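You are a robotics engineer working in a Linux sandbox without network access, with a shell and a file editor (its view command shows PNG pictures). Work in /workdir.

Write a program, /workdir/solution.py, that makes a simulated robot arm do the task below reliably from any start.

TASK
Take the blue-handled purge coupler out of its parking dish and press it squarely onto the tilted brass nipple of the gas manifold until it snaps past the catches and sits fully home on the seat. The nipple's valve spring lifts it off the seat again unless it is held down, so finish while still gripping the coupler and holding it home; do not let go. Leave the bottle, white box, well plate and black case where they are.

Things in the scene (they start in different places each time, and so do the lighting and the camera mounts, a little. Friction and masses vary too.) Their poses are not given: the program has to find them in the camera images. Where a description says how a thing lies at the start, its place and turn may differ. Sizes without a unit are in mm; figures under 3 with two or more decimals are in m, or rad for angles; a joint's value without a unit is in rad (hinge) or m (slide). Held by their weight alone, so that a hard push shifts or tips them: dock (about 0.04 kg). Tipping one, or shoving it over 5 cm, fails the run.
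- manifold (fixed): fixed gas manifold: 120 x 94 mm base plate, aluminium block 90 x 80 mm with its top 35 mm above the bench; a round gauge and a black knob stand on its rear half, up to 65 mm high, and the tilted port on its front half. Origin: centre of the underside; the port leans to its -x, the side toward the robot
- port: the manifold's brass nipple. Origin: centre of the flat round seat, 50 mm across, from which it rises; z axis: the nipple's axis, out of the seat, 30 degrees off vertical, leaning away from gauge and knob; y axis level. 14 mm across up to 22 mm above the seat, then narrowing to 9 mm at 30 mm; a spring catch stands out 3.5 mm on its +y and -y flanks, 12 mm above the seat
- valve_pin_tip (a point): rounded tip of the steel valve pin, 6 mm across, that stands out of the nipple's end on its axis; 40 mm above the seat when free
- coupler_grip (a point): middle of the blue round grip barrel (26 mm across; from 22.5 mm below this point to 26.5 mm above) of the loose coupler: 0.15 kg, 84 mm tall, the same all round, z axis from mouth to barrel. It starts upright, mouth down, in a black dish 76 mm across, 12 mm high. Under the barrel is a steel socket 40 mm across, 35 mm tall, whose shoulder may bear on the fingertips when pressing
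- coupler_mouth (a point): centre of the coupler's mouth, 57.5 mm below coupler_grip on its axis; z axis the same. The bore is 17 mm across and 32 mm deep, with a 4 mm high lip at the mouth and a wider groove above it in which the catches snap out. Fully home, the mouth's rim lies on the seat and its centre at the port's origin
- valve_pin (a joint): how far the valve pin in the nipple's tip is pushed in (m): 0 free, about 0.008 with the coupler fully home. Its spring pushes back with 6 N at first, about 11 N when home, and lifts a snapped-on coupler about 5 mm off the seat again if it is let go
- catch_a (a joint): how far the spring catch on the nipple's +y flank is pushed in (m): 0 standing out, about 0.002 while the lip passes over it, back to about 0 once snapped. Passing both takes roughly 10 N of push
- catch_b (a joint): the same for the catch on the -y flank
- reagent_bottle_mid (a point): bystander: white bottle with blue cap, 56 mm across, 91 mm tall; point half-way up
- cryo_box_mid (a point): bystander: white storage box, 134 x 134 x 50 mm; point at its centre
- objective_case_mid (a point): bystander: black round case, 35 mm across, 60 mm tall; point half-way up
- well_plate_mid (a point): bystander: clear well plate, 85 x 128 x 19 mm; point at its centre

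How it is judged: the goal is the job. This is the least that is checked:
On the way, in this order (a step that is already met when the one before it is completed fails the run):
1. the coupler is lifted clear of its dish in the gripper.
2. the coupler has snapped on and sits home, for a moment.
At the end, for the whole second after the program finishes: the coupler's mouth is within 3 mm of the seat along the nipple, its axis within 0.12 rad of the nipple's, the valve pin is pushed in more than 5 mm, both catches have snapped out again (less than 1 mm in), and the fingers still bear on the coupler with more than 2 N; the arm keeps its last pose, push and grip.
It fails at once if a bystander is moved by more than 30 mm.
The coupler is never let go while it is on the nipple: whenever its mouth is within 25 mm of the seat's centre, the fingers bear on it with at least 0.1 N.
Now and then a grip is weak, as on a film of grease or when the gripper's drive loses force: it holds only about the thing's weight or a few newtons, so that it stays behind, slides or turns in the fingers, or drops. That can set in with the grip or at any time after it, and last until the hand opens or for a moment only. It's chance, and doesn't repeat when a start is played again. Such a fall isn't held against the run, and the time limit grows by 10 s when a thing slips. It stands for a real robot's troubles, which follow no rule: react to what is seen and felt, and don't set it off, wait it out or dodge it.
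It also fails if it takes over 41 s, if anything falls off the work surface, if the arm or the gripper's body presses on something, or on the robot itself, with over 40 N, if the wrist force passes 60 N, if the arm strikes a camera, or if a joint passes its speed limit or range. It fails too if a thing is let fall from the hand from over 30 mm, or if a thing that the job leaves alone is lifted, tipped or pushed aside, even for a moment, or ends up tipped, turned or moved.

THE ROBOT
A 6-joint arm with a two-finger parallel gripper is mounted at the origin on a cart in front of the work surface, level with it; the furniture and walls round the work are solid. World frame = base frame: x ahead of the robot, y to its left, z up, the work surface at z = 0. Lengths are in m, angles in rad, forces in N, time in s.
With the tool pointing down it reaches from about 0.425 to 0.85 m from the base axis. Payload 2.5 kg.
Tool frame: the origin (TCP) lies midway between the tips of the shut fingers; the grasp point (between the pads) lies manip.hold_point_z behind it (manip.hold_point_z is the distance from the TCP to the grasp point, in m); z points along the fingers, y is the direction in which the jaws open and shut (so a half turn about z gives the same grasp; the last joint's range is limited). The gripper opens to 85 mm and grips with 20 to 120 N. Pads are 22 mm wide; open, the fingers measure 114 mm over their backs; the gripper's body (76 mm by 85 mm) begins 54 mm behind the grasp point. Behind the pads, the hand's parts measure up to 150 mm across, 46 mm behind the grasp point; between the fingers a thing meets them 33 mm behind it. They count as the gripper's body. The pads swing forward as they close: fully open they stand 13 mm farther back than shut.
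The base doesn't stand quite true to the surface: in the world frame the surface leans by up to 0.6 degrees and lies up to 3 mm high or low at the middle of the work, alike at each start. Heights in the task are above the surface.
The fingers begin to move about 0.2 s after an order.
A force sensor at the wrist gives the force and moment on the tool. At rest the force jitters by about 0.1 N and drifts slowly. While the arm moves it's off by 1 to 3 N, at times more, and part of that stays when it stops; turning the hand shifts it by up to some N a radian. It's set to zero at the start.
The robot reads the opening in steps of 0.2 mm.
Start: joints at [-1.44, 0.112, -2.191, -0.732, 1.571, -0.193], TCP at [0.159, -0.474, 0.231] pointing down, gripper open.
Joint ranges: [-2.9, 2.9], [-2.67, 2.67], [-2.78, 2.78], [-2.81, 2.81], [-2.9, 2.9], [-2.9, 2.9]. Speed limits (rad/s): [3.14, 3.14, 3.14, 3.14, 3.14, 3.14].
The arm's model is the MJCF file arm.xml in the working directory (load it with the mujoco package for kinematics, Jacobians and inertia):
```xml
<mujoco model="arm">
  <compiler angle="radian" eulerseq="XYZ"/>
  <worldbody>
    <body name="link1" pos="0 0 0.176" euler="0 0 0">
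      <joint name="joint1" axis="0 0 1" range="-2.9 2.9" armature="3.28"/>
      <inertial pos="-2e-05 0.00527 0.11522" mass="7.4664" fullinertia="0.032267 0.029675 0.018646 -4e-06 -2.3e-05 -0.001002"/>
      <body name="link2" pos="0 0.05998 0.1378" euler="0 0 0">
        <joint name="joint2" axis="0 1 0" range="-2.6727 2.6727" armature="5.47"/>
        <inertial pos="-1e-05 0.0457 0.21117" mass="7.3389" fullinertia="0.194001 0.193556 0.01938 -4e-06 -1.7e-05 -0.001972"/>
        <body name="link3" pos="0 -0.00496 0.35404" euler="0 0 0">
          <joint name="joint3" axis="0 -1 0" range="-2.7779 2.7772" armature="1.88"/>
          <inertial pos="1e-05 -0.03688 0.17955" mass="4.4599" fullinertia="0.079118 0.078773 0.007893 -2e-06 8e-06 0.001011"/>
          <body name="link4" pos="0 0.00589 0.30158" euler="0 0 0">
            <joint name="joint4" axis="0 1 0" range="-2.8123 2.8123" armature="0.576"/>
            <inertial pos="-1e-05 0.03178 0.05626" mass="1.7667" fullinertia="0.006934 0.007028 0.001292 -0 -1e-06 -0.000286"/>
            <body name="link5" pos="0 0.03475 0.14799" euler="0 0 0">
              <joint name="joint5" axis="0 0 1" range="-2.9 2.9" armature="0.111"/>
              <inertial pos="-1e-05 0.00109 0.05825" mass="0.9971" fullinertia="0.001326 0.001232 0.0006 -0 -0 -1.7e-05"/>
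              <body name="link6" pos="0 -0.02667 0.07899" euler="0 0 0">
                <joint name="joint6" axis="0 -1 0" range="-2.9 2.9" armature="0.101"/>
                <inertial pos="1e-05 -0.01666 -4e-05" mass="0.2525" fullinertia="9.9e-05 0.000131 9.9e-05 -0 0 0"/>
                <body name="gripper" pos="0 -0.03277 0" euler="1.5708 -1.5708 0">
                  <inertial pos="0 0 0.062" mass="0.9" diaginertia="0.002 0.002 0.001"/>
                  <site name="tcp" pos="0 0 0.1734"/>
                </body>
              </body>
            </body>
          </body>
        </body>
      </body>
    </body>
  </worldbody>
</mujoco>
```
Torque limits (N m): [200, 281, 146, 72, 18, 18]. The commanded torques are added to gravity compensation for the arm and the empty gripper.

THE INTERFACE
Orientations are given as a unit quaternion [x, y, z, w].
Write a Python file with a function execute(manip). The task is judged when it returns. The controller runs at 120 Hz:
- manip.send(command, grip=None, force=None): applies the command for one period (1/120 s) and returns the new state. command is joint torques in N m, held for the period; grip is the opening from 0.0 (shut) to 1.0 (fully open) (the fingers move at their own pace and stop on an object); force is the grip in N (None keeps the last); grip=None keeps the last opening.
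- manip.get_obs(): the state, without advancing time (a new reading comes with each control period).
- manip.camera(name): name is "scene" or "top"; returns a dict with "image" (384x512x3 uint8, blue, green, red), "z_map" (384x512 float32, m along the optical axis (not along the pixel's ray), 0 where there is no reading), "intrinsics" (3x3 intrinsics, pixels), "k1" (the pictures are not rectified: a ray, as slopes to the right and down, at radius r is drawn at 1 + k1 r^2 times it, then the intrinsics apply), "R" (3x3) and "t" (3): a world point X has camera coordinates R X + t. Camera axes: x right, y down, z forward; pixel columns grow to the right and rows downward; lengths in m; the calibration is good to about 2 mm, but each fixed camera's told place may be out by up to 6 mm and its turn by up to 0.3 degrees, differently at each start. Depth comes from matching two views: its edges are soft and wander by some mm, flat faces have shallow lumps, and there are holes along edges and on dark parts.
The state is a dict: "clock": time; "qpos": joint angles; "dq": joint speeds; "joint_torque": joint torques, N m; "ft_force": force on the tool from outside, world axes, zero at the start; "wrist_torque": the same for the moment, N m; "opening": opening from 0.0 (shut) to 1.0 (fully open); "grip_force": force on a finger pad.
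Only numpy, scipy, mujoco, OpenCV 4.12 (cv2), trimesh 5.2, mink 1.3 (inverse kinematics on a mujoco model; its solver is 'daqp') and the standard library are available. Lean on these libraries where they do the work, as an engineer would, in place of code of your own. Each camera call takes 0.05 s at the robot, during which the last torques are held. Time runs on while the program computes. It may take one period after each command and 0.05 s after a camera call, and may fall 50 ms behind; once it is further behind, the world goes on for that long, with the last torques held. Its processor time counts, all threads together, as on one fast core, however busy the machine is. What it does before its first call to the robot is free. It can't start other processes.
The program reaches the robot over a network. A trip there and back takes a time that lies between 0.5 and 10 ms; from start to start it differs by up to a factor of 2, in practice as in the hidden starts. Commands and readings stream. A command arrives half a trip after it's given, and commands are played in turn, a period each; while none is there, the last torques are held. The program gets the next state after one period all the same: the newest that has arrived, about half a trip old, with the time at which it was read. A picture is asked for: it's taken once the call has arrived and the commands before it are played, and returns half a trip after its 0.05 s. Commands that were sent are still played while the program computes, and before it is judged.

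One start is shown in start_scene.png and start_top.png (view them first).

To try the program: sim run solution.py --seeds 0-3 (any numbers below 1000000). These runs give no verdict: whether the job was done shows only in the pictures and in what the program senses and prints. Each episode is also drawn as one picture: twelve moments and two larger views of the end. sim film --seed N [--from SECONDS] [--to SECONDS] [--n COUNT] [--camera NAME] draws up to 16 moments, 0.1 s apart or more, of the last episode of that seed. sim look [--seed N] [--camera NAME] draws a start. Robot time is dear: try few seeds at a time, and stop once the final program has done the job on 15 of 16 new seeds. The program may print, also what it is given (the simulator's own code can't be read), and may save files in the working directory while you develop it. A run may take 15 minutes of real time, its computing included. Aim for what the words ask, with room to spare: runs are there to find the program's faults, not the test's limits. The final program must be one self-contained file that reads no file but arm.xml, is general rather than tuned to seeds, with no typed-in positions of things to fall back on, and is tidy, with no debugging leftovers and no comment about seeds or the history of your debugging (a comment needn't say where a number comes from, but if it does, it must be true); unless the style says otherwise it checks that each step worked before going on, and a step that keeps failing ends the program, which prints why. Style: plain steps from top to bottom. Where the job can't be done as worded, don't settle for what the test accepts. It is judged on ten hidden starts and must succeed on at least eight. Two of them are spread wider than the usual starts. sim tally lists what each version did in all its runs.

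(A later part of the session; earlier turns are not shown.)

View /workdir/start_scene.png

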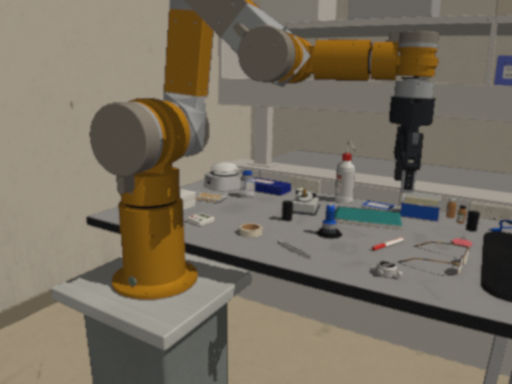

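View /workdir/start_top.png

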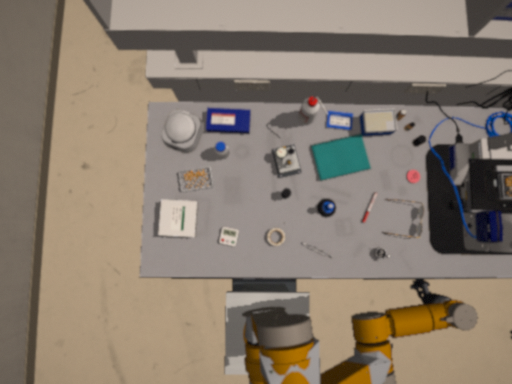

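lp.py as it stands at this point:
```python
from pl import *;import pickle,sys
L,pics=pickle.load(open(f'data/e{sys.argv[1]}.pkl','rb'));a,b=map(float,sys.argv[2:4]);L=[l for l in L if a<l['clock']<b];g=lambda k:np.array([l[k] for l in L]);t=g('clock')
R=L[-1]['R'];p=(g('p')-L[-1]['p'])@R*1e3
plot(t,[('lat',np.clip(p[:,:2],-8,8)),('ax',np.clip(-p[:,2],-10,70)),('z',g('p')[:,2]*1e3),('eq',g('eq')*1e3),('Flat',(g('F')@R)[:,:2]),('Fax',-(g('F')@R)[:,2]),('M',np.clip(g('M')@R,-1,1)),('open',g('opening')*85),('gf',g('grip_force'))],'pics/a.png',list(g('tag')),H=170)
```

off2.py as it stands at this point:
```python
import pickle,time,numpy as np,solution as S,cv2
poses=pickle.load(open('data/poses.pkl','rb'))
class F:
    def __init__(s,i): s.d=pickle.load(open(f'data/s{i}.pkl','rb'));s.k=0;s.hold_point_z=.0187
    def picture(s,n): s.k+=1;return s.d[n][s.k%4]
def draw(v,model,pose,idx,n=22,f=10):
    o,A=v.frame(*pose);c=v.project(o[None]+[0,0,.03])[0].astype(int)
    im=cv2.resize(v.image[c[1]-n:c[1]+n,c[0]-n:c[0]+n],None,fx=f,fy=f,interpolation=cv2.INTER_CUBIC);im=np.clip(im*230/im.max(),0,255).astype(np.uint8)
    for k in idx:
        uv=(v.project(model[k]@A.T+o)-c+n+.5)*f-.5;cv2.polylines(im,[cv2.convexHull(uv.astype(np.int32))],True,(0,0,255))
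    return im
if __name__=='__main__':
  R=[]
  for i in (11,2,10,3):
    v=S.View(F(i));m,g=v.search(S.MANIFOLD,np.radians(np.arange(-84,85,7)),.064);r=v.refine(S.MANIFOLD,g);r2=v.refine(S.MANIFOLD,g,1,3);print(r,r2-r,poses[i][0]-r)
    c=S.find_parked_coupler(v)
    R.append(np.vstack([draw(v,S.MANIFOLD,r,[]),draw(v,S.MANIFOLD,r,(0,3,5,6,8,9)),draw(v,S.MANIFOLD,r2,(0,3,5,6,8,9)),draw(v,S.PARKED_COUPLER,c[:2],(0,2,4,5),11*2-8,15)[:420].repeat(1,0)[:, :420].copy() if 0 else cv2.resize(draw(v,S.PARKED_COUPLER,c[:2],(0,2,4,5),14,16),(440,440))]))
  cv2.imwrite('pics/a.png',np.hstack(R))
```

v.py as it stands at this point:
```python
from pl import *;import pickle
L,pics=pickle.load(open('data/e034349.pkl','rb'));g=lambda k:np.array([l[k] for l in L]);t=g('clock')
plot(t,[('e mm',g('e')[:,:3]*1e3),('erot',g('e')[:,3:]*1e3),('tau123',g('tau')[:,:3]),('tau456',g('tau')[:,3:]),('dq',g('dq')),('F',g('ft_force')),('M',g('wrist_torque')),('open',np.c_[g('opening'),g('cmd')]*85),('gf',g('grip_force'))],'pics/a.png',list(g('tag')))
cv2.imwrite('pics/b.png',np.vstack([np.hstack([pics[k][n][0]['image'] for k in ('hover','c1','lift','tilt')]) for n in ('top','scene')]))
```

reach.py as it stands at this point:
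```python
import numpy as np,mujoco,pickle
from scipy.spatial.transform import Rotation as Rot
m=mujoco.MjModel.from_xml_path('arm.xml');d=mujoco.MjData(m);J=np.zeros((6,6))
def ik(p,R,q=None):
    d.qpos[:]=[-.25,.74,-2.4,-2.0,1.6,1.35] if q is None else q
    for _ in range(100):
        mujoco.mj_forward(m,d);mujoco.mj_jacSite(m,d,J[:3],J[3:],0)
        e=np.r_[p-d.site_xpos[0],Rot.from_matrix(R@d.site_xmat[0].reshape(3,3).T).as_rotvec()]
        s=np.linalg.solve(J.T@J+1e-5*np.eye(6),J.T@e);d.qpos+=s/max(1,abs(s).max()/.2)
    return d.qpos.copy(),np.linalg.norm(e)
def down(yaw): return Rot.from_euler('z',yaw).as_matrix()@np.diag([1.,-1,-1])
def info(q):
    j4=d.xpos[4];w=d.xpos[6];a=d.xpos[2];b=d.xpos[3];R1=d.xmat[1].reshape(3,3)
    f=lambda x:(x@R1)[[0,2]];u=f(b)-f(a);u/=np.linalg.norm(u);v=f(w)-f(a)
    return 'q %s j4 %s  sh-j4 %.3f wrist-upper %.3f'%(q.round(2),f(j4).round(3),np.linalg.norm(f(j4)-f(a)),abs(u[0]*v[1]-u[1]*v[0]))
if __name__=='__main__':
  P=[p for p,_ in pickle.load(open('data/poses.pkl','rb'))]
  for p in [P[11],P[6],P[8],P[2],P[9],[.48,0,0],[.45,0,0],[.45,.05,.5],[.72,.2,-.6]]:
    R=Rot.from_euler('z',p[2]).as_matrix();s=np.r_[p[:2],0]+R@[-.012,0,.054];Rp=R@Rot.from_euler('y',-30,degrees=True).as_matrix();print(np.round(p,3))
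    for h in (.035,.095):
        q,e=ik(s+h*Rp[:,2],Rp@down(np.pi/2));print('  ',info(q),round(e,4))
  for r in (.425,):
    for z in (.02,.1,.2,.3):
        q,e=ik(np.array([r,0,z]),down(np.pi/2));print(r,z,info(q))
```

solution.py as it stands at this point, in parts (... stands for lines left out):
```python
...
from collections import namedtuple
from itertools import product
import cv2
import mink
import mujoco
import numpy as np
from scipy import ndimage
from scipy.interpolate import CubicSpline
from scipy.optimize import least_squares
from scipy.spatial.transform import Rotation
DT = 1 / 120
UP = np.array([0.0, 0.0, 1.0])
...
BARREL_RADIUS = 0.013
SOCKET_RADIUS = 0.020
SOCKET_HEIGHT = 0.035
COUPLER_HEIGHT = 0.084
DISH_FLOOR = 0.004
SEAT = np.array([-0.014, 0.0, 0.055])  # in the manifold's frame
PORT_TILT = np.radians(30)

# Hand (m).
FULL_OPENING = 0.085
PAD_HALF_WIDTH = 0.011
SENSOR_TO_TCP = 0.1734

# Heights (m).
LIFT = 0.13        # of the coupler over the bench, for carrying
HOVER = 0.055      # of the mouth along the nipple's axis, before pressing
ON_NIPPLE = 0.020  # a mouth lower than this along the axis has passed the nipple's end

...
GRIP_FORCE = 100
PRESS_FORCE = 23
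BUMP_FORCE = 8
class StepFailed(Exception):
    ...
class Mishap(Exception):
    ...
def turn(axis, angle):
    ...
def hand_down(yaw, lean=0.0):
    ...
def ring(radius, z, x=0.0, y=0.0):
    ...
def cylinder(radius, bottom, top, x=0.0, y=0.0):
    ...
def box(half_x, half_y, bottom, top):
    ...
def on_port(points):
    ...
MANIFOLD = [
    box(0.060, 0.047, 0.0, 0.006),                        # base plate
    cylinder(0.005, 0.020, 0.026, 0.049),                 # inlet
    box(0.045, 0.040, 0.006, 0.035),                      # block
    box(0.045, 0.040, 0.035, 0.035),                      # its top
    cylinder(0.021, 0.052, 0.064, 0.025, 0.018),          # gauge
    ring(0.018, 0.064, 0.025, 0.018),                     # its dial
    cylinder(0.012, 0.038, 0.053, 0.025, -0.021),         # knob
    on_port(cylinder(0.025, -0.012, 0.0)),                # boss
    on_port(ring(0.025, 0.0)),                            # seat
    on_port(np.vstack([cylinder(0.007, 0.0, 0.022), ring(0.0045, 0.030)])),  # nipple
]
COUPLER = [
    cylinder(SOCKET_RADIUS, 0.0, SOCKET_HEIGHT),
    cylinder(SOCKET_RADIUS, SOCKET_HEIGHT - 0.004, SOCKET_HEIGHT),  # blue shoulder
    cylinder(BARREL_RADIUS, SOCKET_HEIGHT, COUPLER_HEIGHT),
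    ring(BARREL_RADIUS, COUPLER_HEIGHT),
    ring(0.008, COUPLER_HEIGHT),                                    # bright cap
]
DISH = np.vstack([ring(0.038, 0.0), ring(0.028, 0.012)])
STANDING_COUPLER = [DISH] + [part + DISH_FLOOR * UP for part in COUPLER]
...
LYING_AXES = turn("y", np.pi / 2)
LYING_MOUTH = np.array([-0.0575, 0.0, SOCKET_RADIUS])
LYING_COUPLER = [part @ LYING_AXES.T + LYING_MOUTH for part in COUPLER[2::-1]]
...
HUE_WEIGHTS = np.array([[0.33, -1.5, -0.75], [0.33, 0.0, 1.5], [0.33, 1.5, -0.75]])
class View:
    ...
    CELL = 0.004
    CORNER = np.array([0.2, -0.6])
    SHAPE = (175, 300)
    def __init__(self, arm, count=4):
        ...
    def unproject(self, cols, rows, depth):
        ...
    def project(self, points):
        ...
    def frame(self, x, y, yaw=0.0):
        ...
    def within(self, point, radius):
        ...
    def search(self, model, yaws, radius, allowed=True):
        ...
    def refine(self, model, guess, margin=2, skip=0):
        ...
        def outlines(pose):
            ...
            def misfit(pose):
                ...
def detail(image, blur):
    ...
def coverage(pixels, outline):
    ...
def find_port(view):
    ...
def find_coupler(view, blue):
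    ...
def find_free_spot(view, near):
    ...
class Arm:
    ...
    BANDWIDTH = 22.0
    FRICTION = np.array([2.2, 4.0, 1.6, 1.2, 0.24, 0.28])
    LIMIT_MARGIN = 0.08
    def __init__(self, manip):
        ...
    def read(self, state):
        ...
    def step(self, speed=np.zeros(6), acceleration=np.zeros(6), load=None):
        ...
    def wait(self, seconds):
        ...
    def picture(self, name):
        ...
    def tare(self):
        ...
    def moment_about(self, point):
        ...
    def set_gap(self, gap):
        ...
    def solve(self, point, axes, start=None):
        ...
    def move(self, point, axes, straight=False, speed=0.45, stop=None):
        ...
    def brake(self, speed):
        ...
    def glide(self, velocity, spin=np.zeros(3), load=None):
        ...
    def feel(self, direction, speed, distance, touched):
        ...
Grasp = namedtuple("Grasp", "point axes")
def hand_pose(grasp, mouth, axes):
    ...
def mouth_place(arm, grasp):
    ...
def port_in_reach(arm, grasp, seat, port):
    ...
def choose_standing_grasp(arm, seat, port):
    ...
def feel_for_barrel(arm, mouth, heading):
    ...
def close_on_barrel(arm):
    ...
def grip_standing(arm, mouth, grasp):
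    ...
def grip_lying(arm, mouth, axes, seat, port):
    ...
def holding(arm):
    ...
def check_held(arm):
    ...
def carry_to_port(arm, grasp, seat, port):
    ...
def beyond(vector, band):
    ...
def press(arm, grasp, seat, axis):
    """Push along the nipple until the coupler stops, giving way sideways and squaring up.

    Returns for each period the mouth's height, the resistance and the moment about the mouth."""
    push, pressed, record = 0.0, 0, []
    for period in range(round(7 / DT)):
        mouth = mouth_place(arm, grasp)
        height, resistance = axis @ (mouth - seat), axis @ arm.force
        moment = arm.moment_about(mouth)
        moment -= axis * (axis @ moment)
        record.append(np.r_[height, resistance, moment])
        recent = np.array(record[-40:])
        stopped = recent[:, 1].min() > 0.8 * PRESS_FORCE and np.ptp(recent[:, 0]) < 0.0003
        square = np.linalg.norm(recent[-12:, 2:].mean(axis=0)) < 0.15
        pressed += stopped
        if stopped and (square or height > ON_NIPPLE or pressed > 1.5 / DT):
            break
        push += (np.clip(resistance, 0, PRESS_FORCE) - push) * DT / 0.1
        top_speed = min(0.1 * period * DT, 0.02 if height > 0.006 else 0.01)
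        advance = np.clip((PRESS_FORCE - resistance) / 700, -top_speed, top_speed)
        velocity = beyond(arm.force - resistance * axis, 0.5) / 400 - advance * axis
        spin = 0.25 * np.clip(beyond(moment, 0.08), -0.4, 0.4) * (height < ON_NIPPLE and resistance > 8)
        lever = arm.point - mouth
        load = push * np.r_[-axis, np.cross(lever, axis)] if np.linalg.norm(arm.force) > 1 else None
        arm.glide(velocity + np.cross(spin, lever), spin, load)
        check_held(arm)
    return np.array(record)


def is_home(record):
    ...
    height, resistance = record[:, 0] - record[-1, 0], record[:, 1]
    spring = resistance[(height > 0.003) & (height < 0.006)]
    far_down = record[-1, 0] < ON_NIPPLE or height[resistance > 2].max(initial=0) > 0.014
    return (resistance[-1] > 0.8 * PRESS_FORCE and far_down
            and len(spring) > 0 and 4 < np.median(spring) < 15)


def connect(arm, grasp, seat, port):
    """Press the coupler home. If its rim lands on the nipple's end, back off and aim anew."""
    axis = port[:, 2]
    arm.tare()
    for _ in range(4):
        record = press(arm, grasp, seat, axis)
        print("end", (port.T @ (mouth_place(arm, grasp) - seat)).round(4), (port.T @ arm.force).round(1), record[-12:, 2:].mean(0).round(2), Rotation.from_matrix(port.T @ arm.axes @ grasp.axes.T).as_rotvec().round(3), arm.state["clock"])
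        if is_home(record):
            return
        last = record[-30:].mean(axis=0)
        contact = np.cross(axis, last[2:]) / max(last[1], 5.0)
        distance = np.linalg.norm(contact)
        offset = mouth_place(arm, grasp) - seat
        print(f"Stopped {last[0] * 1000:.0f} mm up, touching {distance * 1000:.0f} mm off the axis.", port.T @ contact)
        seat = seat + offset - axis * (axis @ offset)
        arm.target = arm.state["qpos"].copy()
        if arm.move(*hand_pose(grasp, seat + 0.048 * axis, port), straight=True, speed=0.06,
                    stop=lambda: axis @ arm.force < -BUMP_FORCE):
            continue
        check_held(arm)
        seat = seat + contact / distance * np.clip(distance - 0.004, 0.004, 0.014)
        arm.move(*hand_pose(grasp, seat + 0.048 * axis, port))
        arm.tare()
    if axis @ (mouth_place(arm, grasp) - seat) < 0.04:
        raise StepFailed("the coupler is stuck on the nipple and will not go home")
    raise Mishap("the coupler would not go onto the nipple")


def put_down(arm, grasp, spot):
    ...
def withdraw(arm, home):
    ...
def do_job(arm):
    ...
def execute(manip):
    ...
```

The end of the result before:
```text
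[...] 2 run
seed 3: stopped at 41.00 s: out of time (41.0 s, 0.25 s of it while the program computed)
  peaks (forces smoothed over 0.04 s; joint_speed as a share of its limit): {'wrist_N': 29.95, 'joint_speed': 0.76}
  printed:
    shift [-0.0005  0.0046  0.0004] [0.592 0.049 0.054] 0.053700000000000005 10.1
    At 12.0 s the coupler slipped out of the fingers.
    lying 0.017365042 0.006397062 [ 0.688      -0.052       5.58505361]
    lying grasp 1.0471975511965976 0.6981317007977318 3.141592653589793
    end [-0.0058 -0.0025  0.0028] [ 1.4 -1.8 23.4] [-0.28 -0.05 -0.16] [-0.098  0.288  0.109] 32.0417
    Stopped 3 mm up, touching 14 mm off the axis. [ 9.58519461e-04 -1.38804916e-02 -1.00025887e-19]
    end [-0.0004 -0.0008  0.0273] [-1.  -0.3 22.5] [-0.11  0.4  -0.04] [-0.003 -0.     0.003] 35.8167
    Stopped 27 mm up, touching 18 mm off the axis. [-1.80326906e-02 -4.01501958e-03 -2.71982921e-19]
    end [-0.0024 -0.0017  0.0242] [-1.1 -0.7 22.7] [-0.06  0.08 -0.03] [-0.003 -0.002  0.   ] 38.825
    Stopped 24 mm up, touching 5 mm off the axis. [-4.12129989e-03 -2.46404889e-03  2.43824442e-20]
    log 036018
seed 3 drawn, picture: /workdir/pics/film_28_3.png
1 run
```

```bash
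cd /workdir; python3 lp.py 036018 19 36; cat > v.py <<'E'
from off2 import *
import sys
L,shots=pickle.load(open(f'data/e{sys.argv[1]}.pkl','rb'))
class G:
    k=3
    def picture(s,n): s.k+=1;return shots[s.k]
g=G();v=S.View(g);x=[float(a) for a in sys.argv[2:5]];r=v.refine(S.LYING_COUPLER,np.array(x));print(r)
c=((r[:2]-v.CORNER)/v.CELL).astype(int);h=v.height[c[0]-22:c[0]+22,c[1]-22:c[1]+22][::-1,::-1]
cv2.imwrite('pics/b.png',np.hstack([draw(v,S.LYING_COUPLER,r,[]),draw(v,S.LYING_COUPLER,r,[0,1,2]),cv2.resize(cv2.applyColorMap(np.clip(h/.05*255,0,255).astype(np.uint8),cv2.COLORMAP_TURBO),(440,440),interpolation=0)]))
E
python3 v.py 036018 .688 -.052 5.585; sim film --seed 3 --from 11.2 --to 14.2 --n 8 --camera top
```

View /workdir/pics/film_28_3.png

View /workdir/pics/b.png

View /workdir/pics/a.png

```text
[ 0.68502382 -0.04605143  5.7034704 ]
picture: /workdir/pics/part_0_3.png
```

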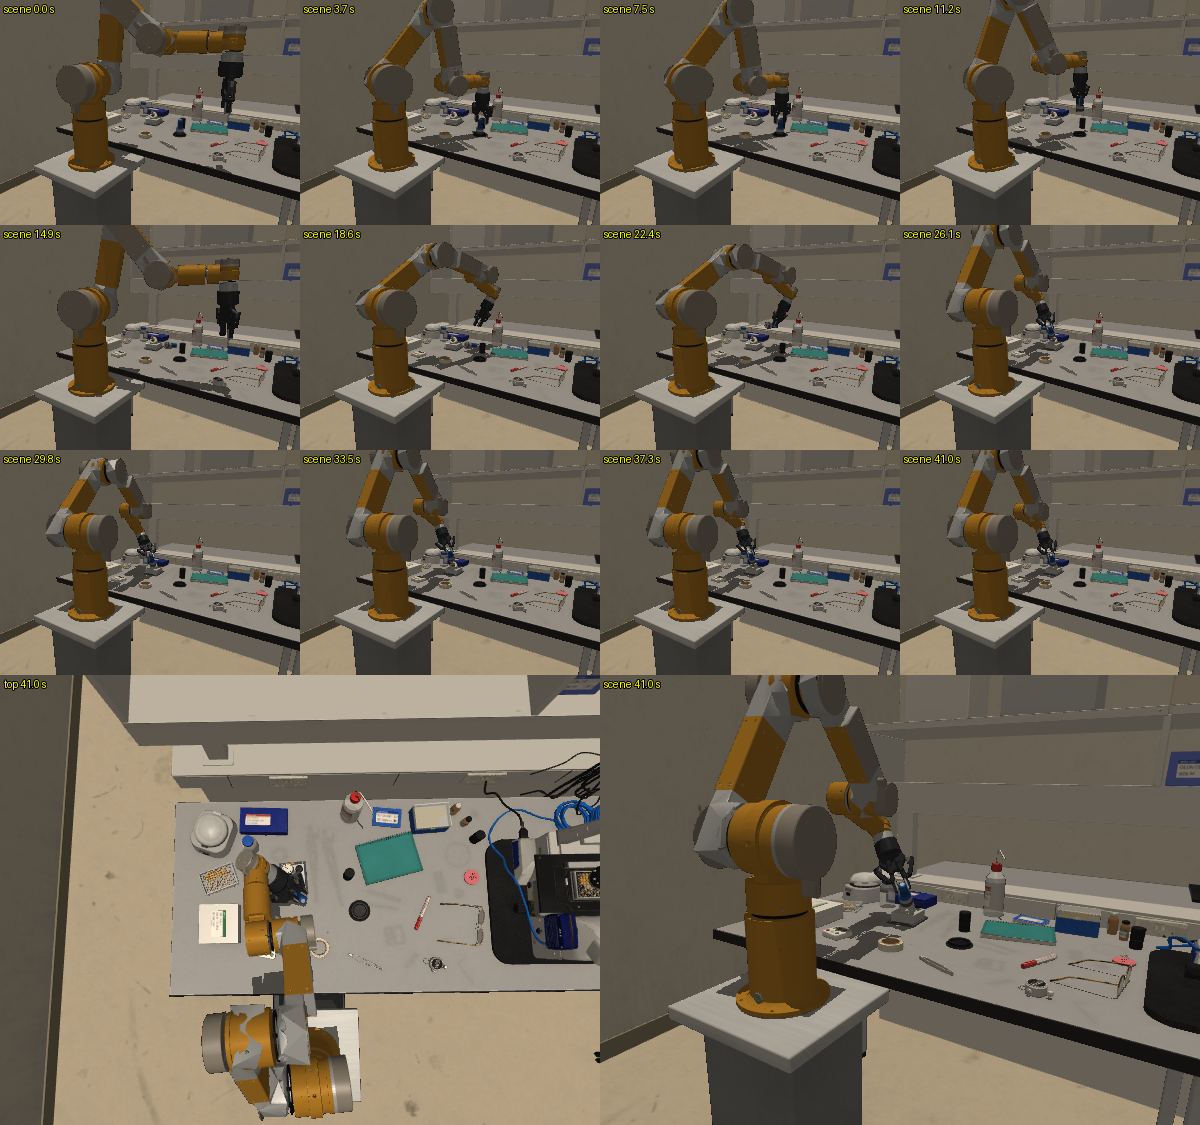

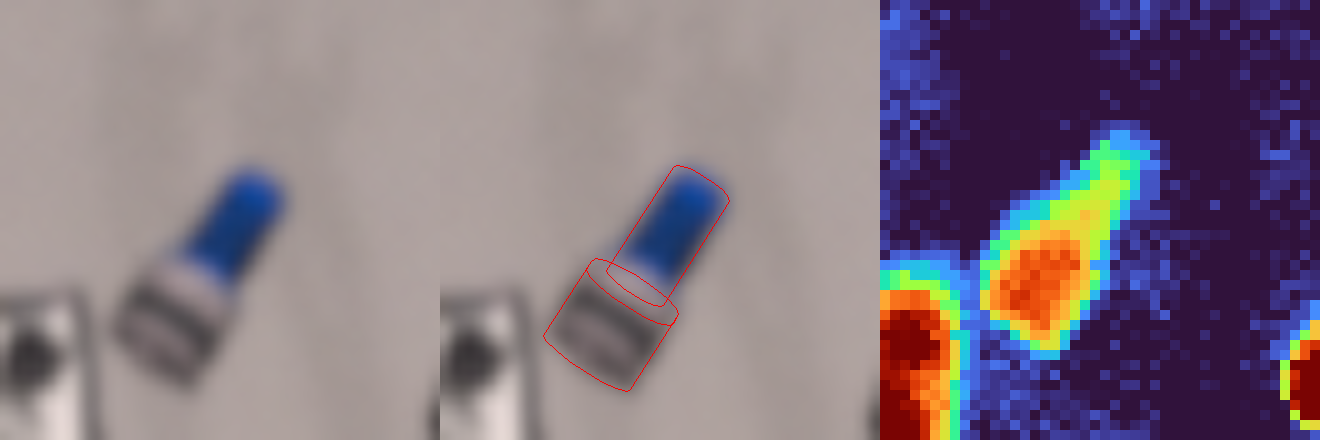

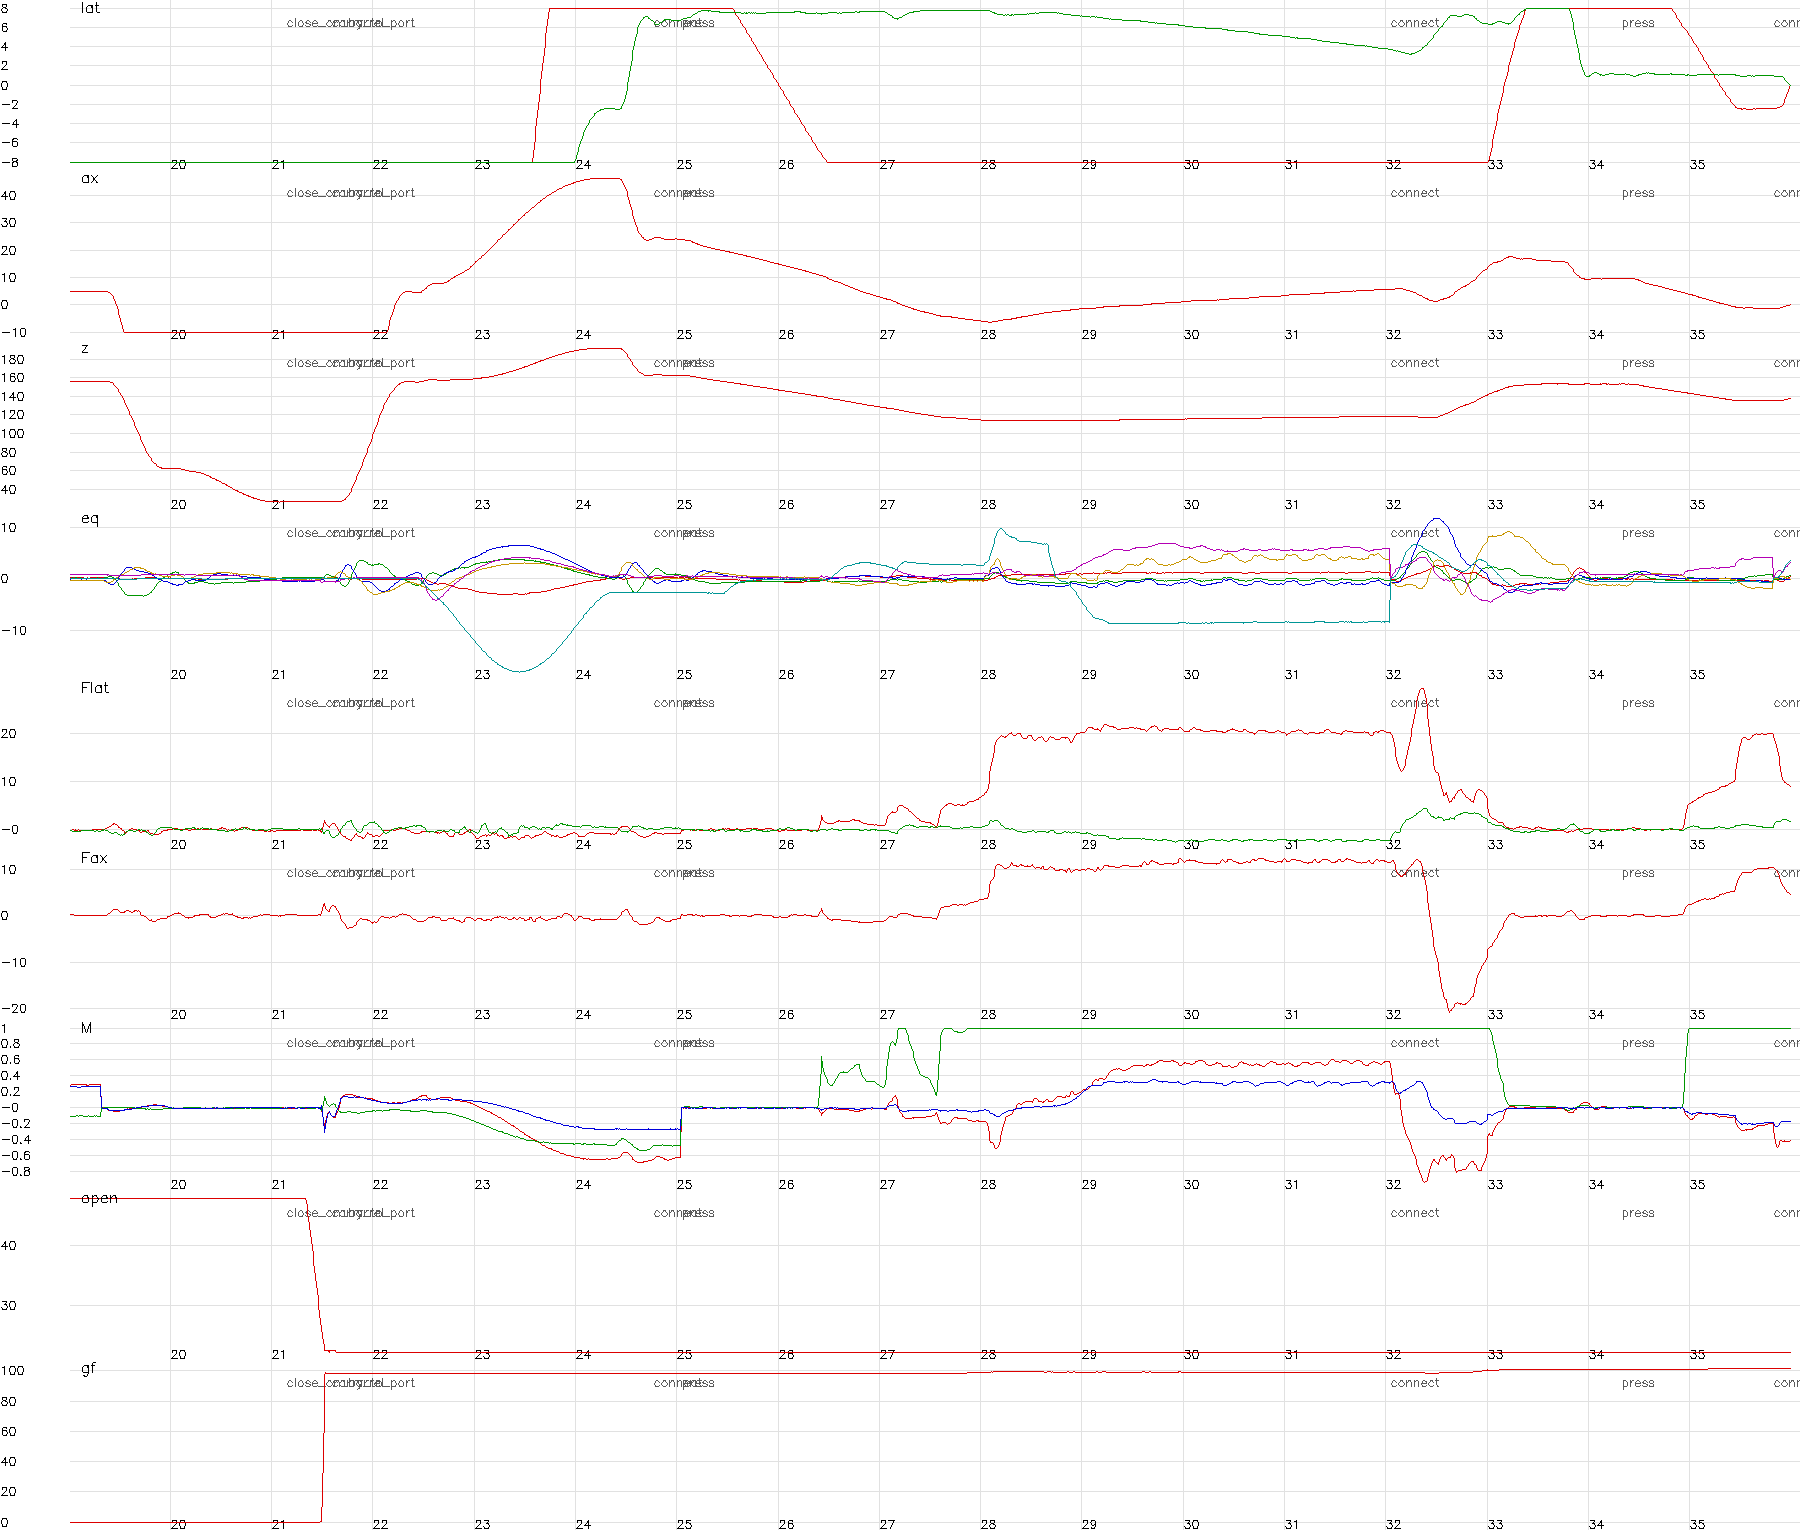

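```bash
cd /workdir; cat > v.py <<'E'
import pickle,numpy as np
np.set_printoptions(suppress=True,precision=3,linewidth=200)
for k in ('037476','036777','013217','045617'):
    L,_=pickle.load(open(f'data/e{k}.pkl','rb'));L=[l for l in L if l['tag']=='press'];g=lambda k:np.array([l[k] for l in L]);R=L[-1]['R']
    F=g('F')@R;M=g('M')@R;h=-(g('p')-L[-1]['p'])@R[:,2]
    m=(h>.017)&(h<.028)&(np.linalg.norm(F[:,:2],axis=1)>.8)
    f=F[m].mean(0);mm=M[m].mean(0);print(k,m.sum(),f,mm,(np.linalg.norm(mm[:2])-0.0085*f[2])/np.linalg.norm(f[:2]))
for k in ('036018','026418'):
  L,_=pickle.load(open(f'data/e{k}.pkl','rb'));L=[l for l in L if l['tag']=='press'];g=lambda k:np.array([l[k] for l in L]);t=g('clock');print(k)
  for i in range(150,len(L)-10,15):
    R=L[i]['R'];F=g('F')[i:i+10].mean(0)@R;M=g('M')[i:i+10].mean(0)@R
    if np.linalg.norm(F)>3 and t[i]<31: print(round(t[i],2),F,M,'line crosses tool z at',round(M[1]/F[0],4),'grasp pt',.1734-.0187)
E
python3 v.py
```

```text
037476 58 [ 2.919  1.026 -1.665] [-0.228  0.763  0.   ] 0.26184260616360866
036777 61 [ 2.139  2.825 -1.469] [-0.667  0.531  0.001] 0.24407720143781322
013217 55 [ 1.483 -0.035 -0.52 ] [-0.011  0.356 -0.001] 0.24309153613053805
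045617 64 [ 1.515 -0.373 -0.561] [0.066 0.349 0.003] 0.23080313333872526
036018
27.18 [ 4.799  0.127 -0.333] [-0.042  1.029 -0.02 ] line crosses tool z at 0.2144 grasp pt 0.1547
27.3 [3.15  0.777 0.003] [-0.127  0.665 -0.032] line crosses tool z at 0.2112 grasp pt 0.1547
27.68 [ 5.281  0.469 -2.263] [-0.166  0.992 -0.032] line crosses tool z at 0.1879 grasp pt 0.1547
27.8 [ 5.235  0.407 -2.379] [-0.136  0.969 -0.032] line crosses tool z at 0.1852 grasp pt 0.1547
27.92 [ 6.275  0.482 -3.17 ] [-0.168  1.205 -0.04 ] line crosses tool z at 0.192 grasp pt 0.1547
28.05 [11.025  1.406 -5.81 ] [-0.327  2.132 -0.045] line crosses tool z at 0.1934 grasp pt 0.1547
28.18 [ 19.394   1.008 -10.487] [-0.317  3.943 -0.072] line crosses tool z at 0.2033 grasp pt 0.1547
28.3 [ 20.162   0.067 -10.395] [-0.036  4.033 -0.008] line crosses tool z at 0.2 grasp pt 0.1547
28.42 [19.721 -0.339 -9.858] [0.066 4.018 0.023] line crosses tool z at 0.2037 grasp pt 0.1547
28.55 [19.727 -0.367 -9.229] [0.079 4.041 0.03 ] line crosses tool z at 0.2048 grasp pt 0.1547
28.68 [19.849 -0.338 -8.629] [0.092 4.033 0.038] line crosses tool z at 0.2032 grasp pt 0.1547
28.8 [19.975 -0.355 -7.917] [0.103 4.046 0.072] line crosses tool z at 0.2025 grasp pt 0.1547
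28.92 [20.927 -0.265 -7.54 ] [0.088 4.272 0.165] line crosses tool z at 0.2041 grasp pt 0.1547
29.05 [22.308 -0.303 -7.137] [0.12  4.44  0.292] line crosses tool z at 0.199 grasp pt 0.1547
29.18 [22.675 -0.495 -7.281] [0.17  4.455 0.324] line crosses tool z at 0.1965 grasp pt 0.1547
29.3 [22.565 -1.003 -7.098] [0.246 4.307 0.347] line crosses tool z at 0.1909 grasp pt 0.1547
29.42 [22.682 -0.807 -7.191] [0.228 4.313 0.342] line crosses tool z at 0.1902 grasp pt 0.1547
29.55 [22.563 -0.83  -7.32 ] [0.241 4.282 0.327] line crosses tool z at 0.1898 grasp pt 0.1547
29.68 [23.21  -0.911 -7.692] [0.22  4.443 0.348] line crosses tool z at 0.1914 grasp pt 0.1547
29.8 [22.796 -0.814 -7.098] [0.226 4.311 0.328] line crosses tool z at 0.1891 grasp pt 0.1547
29.92 [22.915 -0.874 -7.56 ] [0.175 4.281 0.303] line crosses tool z at 0.1868 grasp pt 0.1547
30.05 [22.937 -0.711 -7.533] [0.155 4.329 0.31 ] line crosses tool z at 0.1887 grasp pt 0.1547
30.18 [22.504 -0.676 -6.883] [0.152 4.188 0.304] line crosses tool z at 0.1861 grasp pt 0.1547
30.3 [22.54  -0.51  -6.771] [0.126 4.181 0.293] line crosses tool z at 0.1855 grasp pt 0.1547
30.42 [22.924 -0.507 -7.294] [0.061 4.329 0.269] line crosses tool z at 0.1888 grasp pt 0.1547
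30.55 [22.723 -0.412 -6.629] [0.083 4.257 0.296] line crosses tool z at 0.1873 grasp pt 0.1547
30.68 [22.553 -0.293 -7.253] [0.057 4.22  0.247] line crosses tool z at 0.1871 grasp pt 0.1547
30.8 [22.682 -0.121 -6.885] [0.04  4.25  0.271] line crosses tool z at 0.1874 grasp pt 0.1547
30.92 [22.685  0.034 -6.631] [0.014 4.224 0.271] line crosses tool z at 0.1862 grasp pt 0.1547
026418
16.02 [-2.322 -0.157 -3.377] [-0.005 -0.475 -0.003] line crosses tool z at 0.2044 grasp pt 0.1547
16.39 [-3.663  0.506 -4.443] [-0.123 -0.686  0.001] line crosses tool z at 0.1872 grasp pt 0.1547
16.52 [-3.578  0.355 -5.565] [ 0.008 -0.694 -0.007] line crosses tool z at 0.194 grasp pt 0.1547
16.64 [-4.748 -0.089 -7.426] [ 0.029 -0.856 -0.001] line crosses tool z at 0.1803 grasp pt 0.1547
16.77 [-5.012 -0.29  -7.957] [ 0.097 -0.896 -0.007] line crosses tool z at 0.1787 grasp pt 0.1547
16.89 [-5.879 -0.185 -8.38 ] [ 0.022 -1.108 -0.003] line crosses tool z at 0.1885 grasp pt 0.1547
17.02 [-13.346   1.372 -18.863] [-0.334 -2.372  0.059] line crosses tool z at 0.1777 grasp pt 0.1547
17.14 [-12.429   0.486 -20.329] [-0.113 -2.113  0.033] line crosses tool z at 0.17 grasp pt 0.1547
```

```bash
cd /workdir; python3 - <<'E'
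s=open('solution.py').read()
s=s.replace("SENSOR_TO_TCP = 0.1734","SENSOR_TO_TCP = 0.206  # the wrist moment is read about a point this far behind the TCP")
s=s.replace('''        if arm.move(*hand_pose(grasp, seat + 0.048 * axis, port), straight=True, speed=0.06,
''','''        if arm.move(arm.point + (0.048 - last[0]) * axis, arm.axes, straight=True, speed=0.06,
''')
s=s.replace("push, pressed, record = 0.0, 0, []","push, pressed, turned, record = 0.0, 0, np.zeros(3), []")
s=s.replace('''        spin = 0.25 * np.clip(beyond(moment, 0.08), -0.4, 0.4) * (height < ON_NIPPLE and resistance > 8)
''','''        spin = np.zeros(3)
        if height < ON_NIPPLE and resistance > 8 and np.linalg.norm(turned) < 0.25:
            spin = np.clip(0.3 * beyond(moment, 0.06), -0.12, 0.12)
        turned += spin * DT
''')
s=s.replace("range(round(7 / DT))","range(round(8 / DT))").replace("axis=0)) < 0.15","axis=0)) < 0.12")
open('solution.py','w').write(s)
E
(cat solution.py inj_drop.py tail.py; echo "T0=1.2;DUR=.25") > dev.py; sim run dev.py --seeds 3,9
```

```text
seed 3: ran (30.22 s, 0.4 s of it while the program computed)
  peaks (forces smoothed over 0.04 s; joint_speed as a share of its limit): {'wrist_N': 48.24, 'joint_speed': 0.76}
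  printed:
    shift [-0.0005  0.0046  0.0004] [0.592 0.049 0.054] 0.053700000000000005 10.0833
    At 12.0 s the coupler slipped out of the fingers.
    lying 0.017851429 0.008064516 [ 0.712      -0.028       0.34906585]
    lying grasp 1.0471975511965976 0.0 0
    end [-0.0032  0.0002  0.0018] [-0.6 -0.  22.9] [0.02 0.12 0.02] [ 0.002  0.008 -0.   ] 28.7667
    The coupler is home and held down with 23 N.
    log 036018
seed 9: ran (28.31 s, 0.38 s of it while the program computed)
  peaks (forces smoothed over 0.04 s; joint_speed as a share of its limit): {'wrist_N': 49.23, 'joint_speed': 0.76}
  printed:
    shift [-0.0068 -0.0035 -0.0003] [ 0.649 -0.077  0.055] 0.053700000000000005 10.2083
    At 12.0 s the coupler slipped out of the fingers.
    lying 0.016327484 0.0046219234 [ 0.444      -0.128       4.36332313]
    lying grasp 1.0471975511965976 0.0 0
    end [-0.002   0.0009  0.0008] [-0.4  0.6 23.6] [0.   0.1  0.02] [0.001 0.007 0.003] 26.8583
    The coupler is home and held down with 24 N.
    log 040697
seed 3 drawn, picture: /workdir/pics/film_30_3.png
seed 9 drawn, picture: /workdir/pics/film_30_9.png
2 run
```

```bash
cd /workdir; cat > v.py <<'E'
import pickle,numpy as np,sys
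from reach import *
np.set_printoptions(suppress=True,precision=1,linewidth=200)
for k,pk in (('036018',48.2),('040697',49.2),('037476',39.6),('036777',35.1),('007626',31.7),('013217',29),('033489',39.5),('023744',33.4),('026418',31.3),('034349',39.7),('045617',39.6)):
    L,_=pickle.load(open(f'data/e{k}.pkl','rb'));g=lambda k:np.array([l[k] for l in L]);F=np.linalg.norm(g('ft_force'),axis=1)
    d.qpos[:]=L[-1]['qpos'];mujoco.mj_forward(m,d);mujoco.mj_jacSite(m,d,J[:3],J[3:],0);f=g('ft_force')[-1];a=-f/np.linalg.norm(f)
    W=np.linalg.solve(J.T,g('tau')[-1]);Wm=np.linalg.solve(J.T,g('tau')[-30:].mean(0))
    print(k,pk,'logmax',F.max().round(1),g('clock')[F.argmax()],'end',g('clock')[-1],'cmd',(W[:3]@a).round(1),W,(Wm[:3]@a).round(1),np.linalg.solve(J.T,g('tau')[-30:].T)[:3].T.dot(a).std().round(1), g('tau')[-1]+J[:3].T@f)
E
python3 v.py; python3 lp.py 040697 25 30
```

View /workdir/pics/a.png

```text
036018 48.2 logmax 25.1 28.5333 end 28.7667 cmd 39.1 [ 39.5   5.7 -20.5  -0.6  10.1  -0. ] 39.9 3.7 [1.3 5.5 2.5 1.7 0.3 0.1]
040697 49.2 logmax 23.0 26.5833 end 26.8583 cmd 43.4 [ 45.    5.3 -21.5  -0.1  11.4  -1.8] 41.7 3.0 [3.  6.3 2.1 1.9 0.3 0.3]
037476 39.6 logmax 22.6 16.0833 end 16.2917 cmd 35.2 [ 22.1   1.2 -29.7  -2.2  -0.4  -1.3] 37.5 4.9 [ 2.9  3.3  1.8  1.5 -0.3  0.1]
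036777 35.1 logmax 24.8 16.25 end 16.3917 cmd 10.3 [18.   7.8 -3.1 -1.9  7.2 -2. ] 6.8 6.5 [ 3.3 -4.9  0.8  1.2 -0.4  0.1]
007626 31.7 logmax 24.1 16.675 end 16.7417 cmd 9.0 [23.6 14.4  3.5 -3.1  9.6 -2.8] 6.5 3.2 [ 2.5 -4.6 -1.5  1.5 -0.4  0.3]
013217 29 logmax 24.3 17.225 end 17.3417 cmd -0.7 [13.  13.4  7.1 -4.2  9.2 -3.9] -1.7 5.1 [ 3.8 -5.4 -1.7  1.5 -0.2  0.3]
033489 39.5 logmax 22.2 15.9583 end 16.1333 cmd 27.9 [ 28.7  16.5 -14.7  -3.    4.7  -1.4] 29.9 3.2 [ 3.4 -1.7  2.2  1.6 -0.1  0.4]
023744 33.4 logmax 24.6 16.1167 end 16.2083 cmd 4.8 [17.7  1.3  3.4  1.2  9.3 -1.2] 15.9 15.5 [ 2.3 -5.5 -1.2  1.4 -0.3  0.2]
026418 31.3 logmax 23.7 17.1417 end 17.3333 cmd 7.3 [11.7 -7.7  0.2  1.3  5.5  0.3] -0.0 6.3 [-0.9 -3.2  0.1  1.   0.4 -0.2]
034349 39.7 logmax 28.2 16.375 end 16.3833 cmd 34.5 [  5.5  11.7 -35.6  -0.5  -4.6  -1.7] 38.8 3.2 [ 3.   4.1 -1.6  0.1  0.   0.3]
045617 39.6 logmax 28.5 15.9167 end 15.9583 cmd 37.6 [  6.9 -14.3 -37.6   1.5  -4.8   2.1] 40.1 4.3 [-1.5  4.3 -1.2  0.2  0.3 -0.3]
```

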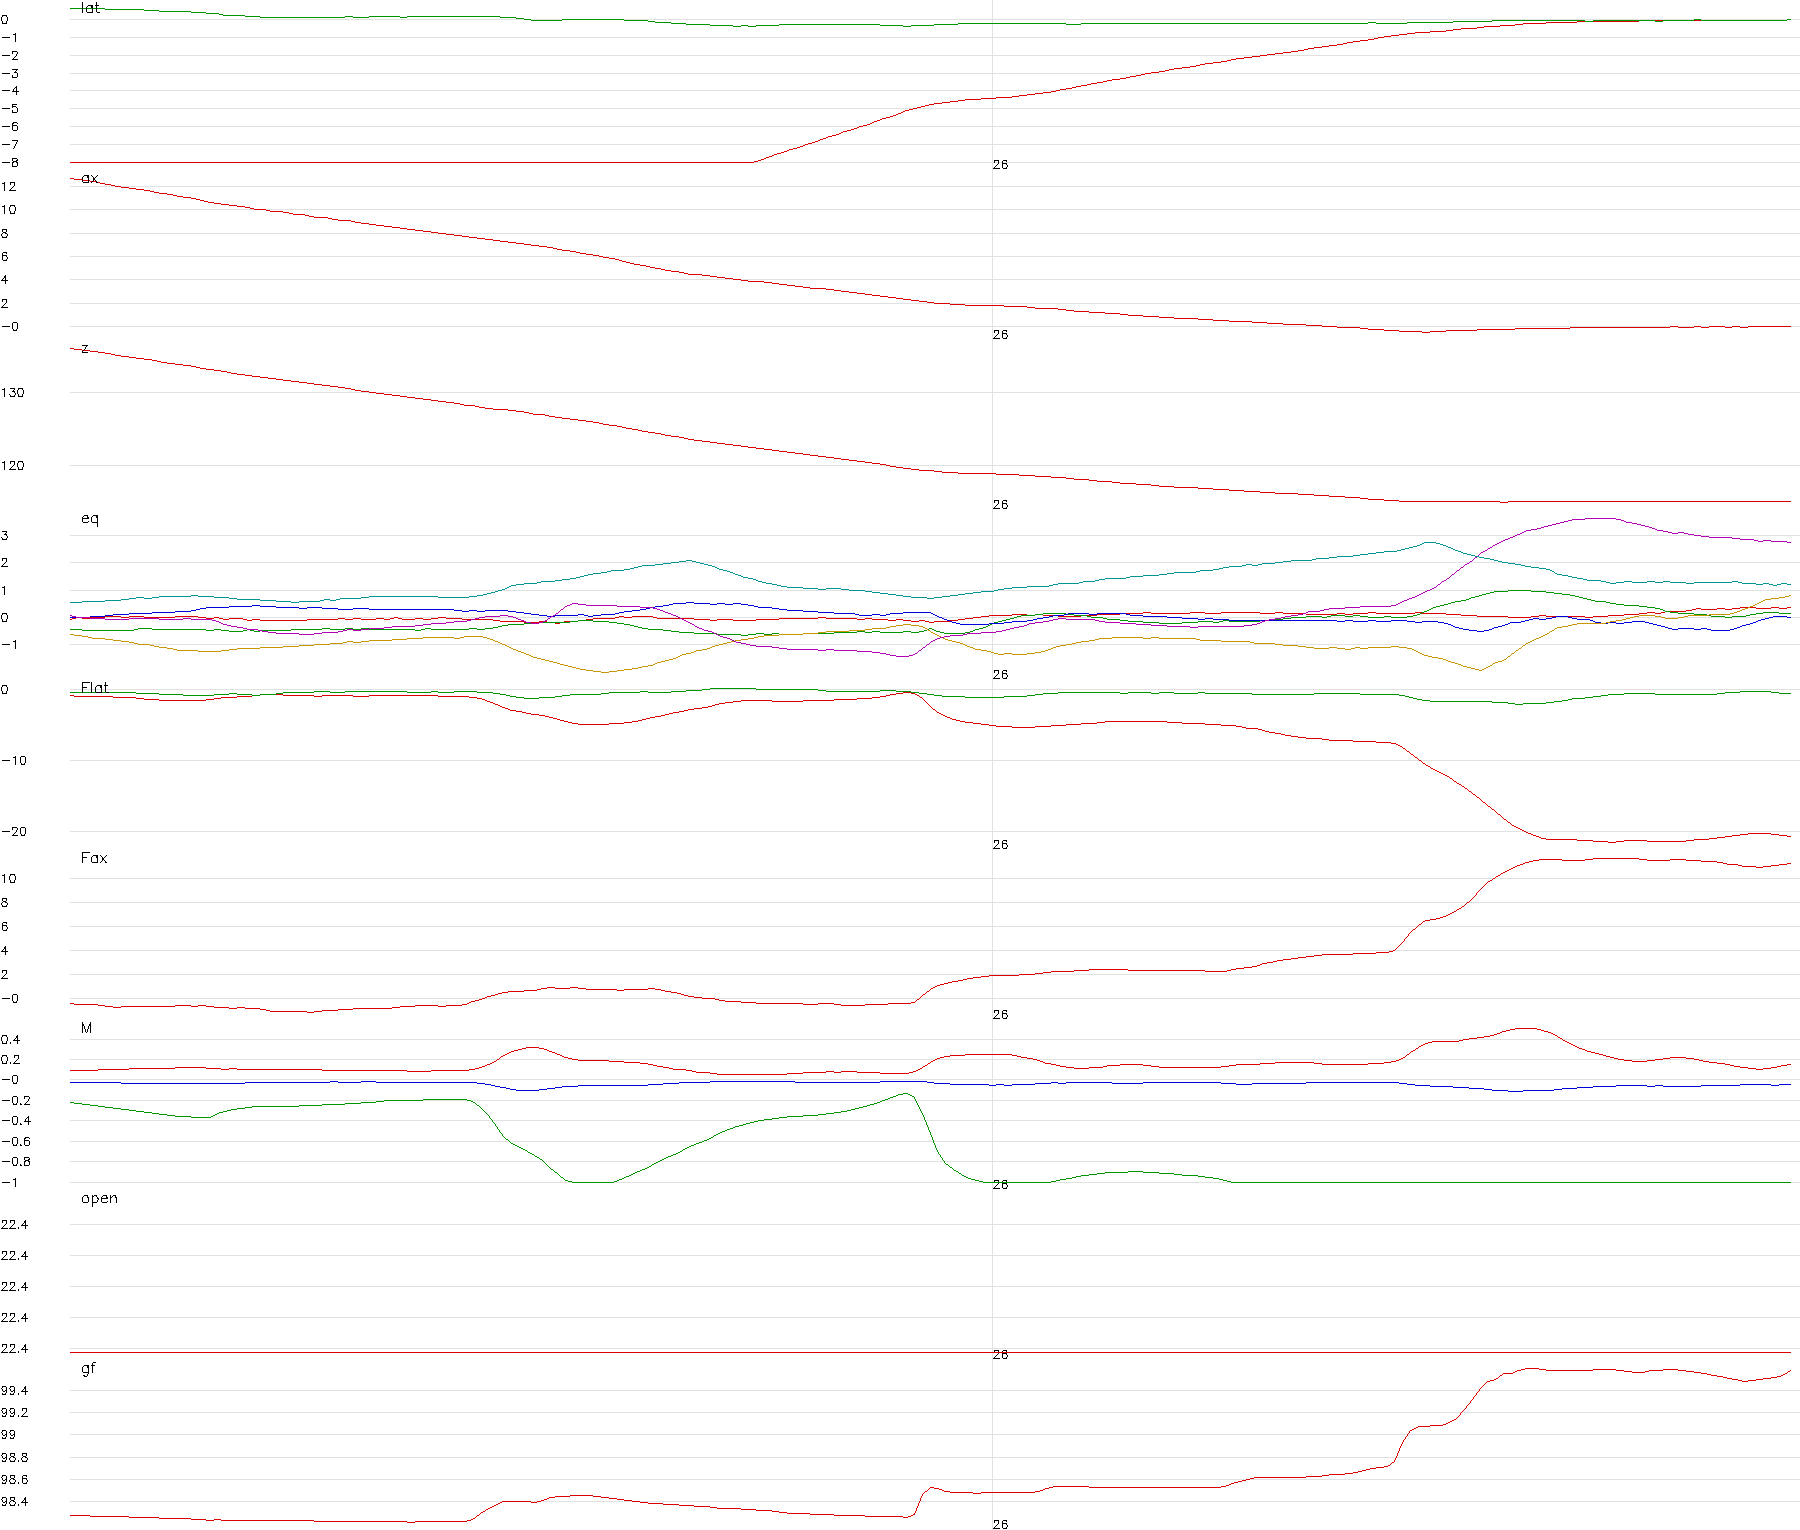

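```bash
cd /workdir; python3 - <<'E'
s=open('solution.py').read()
s=s.replace('''def connect(arm''','''def hold_down(arm, grasp, axis):
    """Leave nothing in the torques but the push, which the arm keeps when the program ends.

    Returns whether the coupler stays pressed onto the seat."""
    start = mouth_place(arm, grasp)
    load = PRESS_FORCE * np.r_[-axis, np.cross(arm.point - start, axis)]
    for _ in range(round(0.7 / DT)):
        arm.integral *= 0.9
        arm.target = arm.target + 0.1 * (arm.state["qpos"] - arm.target)
        arm.step(load=load)
    check_held(arm)
    return axis @ arm.force > 0.65 * PRESS_FORCE and axis @ (mouth_place(arm, grasp) - start) < 0.001


def connect(arm''')
s=s.replace('''        if is_home(record):
            return
''','''        if is_home(record):
            while not hold_down(arm, grasp, axis):
                press(arm, grasp, seat, axis)
            return
''')
open('solution.py','w').write(s)
E
(cat solution.py inj_drop.py tail.py; echo "T0=1.5;DUR=.25") > dev.py; sim run dev.py --seeds 12,13;(cat solution.py inj_drop.py tail.py; echo "T0=-1;DUR=1.3") > dev.py; sim run dev.py --seeds 14; (cat solution.py inj_drop.py tail.py; echo "T0=0.55;DUR=.06") > dev.py; sim run dev.py --seeds 15
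```

```text
seed 12: ran (38.06 s, 0.45 s of it while the program computed)
  peaks (forces smoothed over 0.04 s; joint_speed as a share of its limit): {'wrist_N': 21.6, 'joint_speed': 0.76}
  printed:
    shift [ 0.0004 -0.0054  0.0045] [0.583 0.162 0.053] 0.053700000000000005 10.15
    At 12.3 s the coupler slipped out of the fingers.
    lying 0.016077382 0.0041030627 [ 0.624      -0.012       5.06145483]
    lying grasp 1.0471975511965976 0.0 0
    end [0.0004 0.0001 0.0294] [-0.6 -0.1 22.8] [ 0.   -0.01  0.  ] [-0.     0.002 -0.001] 27.175
    Stopped 29 mm up, touching 1 mm off the axis. [-1.22738560e-05  7.68648369e-04  3.89083212e-21]
    end [-0.0001 -0.0003  0.0292] [-0.4 -0.7 22.7] [-0.09 -0.   -0.05] [-0.004  0.003 -0.006] 29.7833
    Stopped 29 mm up, touching 5 mm off the axis. [ 1.42356600e-03 -4.41100497e-03  5.38088594e-20]
    end [-0.0008 -0.0001  0.0295] [-0.6 -0.4 22.9] [0.1  0.01 0.05] [ 0.001  0.003 -0.002] 32.3667
    Stopped 30 mm up, touching 5 mm off the axis. [-2.06145223e-03  4.40248359e-03  8.63840230e-20]
    end [ 0.001  -0.0003  0.0294] [-0.3 -0.8 22.6] [-0.03  0.06 -0.03] [-0.004  0.002 -0.006] 34.9417
    Stopped 29 mm up, touching 4 mm off the axis. [-2.79400612e-03 -2.39708107e-03  1.28680029e-19]
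    At 36.1 s the coupler would not go onto the nipple.
    Giving up: [0.571 0.035 0.197] is out of reach.
    log 010662
seed 13: stopped at 14.57 s: the force at the wrist passed 60 N (14.57 s, 0.15 s of it while the program computed)
  peaks (forces smoothed over 0.04 s; joint_speed as a share of its limit): {'wrist_N': 60.11, 'joint_speed': 0.76}
  printed:
    shift [-0.0043 -0.0028 -0.002 ] [0.637 0.078 0.059] 0.053700000000000005 10.475
    end [ 0.0004 -0.0003  0.0529] [-0.2 -0.9 23.1] [-0.05  0.04 -0.03] [-0.003 -0.007 -0.   ] 13.7833
    Stopped 53 mm up, touching 3 mm off the axis. [-8.21307055e-04 -2.52539017e-03 -7.73250600e-20]
    log 047838
seed 12 drawn, picture: /workdir/pics/film_32_12.png
seed 13 drawn, picture: /workdir/pics/film_32_13.png
2 run
seed 14: ran (32.13 s, 0.3 s of it while the program computed)
  peaks (forces smoothed over 0.04 s; joint_speed as a share of its limit): {'wrist_N': 39.45, 'joint_speed': 0.76}
  printed:
    shift [ 0.0009 -0.0074 -0.0018] [0.647 0.079 0.057] 0.053700000000000005 10.3667
    At 11.1 s the coupler slipped out of the fingers.
    shift [ 0.001  -0.0077 -0.0017] [0.647 0.079 0.057] 0.053700000000000005 23.3167
    end [ 0.001  -0.0008 -0.0003] [-0.1  0.3 23.6] [-0.01  0.01 -0.  ] [-0.008 -0.001  0.001] 30.0083
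    The coupler is home and held down with 24 N.
    log 047282
seed 14 drawn, picture: /workdir/pics/film_33_14.png
1 run
seed 15: ran (40.97 s, 0.4 s of it while the program computed)
  peaks (forces smoothed over 0.04 s; joint_speed as a share of its limit): {'wrist_N': 35.06, 'joint_speed': 0.76}
  printed:
    shift [-0.0001 -0.0033  0.0061] [0.505 0.047 0.05 ] 0.053700000000000005 9.6167
    At 12.2 s the coupler bumped into something.
    shift [ 0.0014 -0.0047  0.0005] [0.505 0.047 0.05 ] 0.053700000000000005 32.075
    end [-0.0006 -0.     -0.0001] [ 0.6  0.1 24.1] [-0.1   0.02 -0.06] [-0.004 -0.002  0.003] 38.7583
    The coupler is home and held down with 24 N.
    log 041067
seed 15 drawn, picture: /workdir/pics/film_34_15.png
1 run
```

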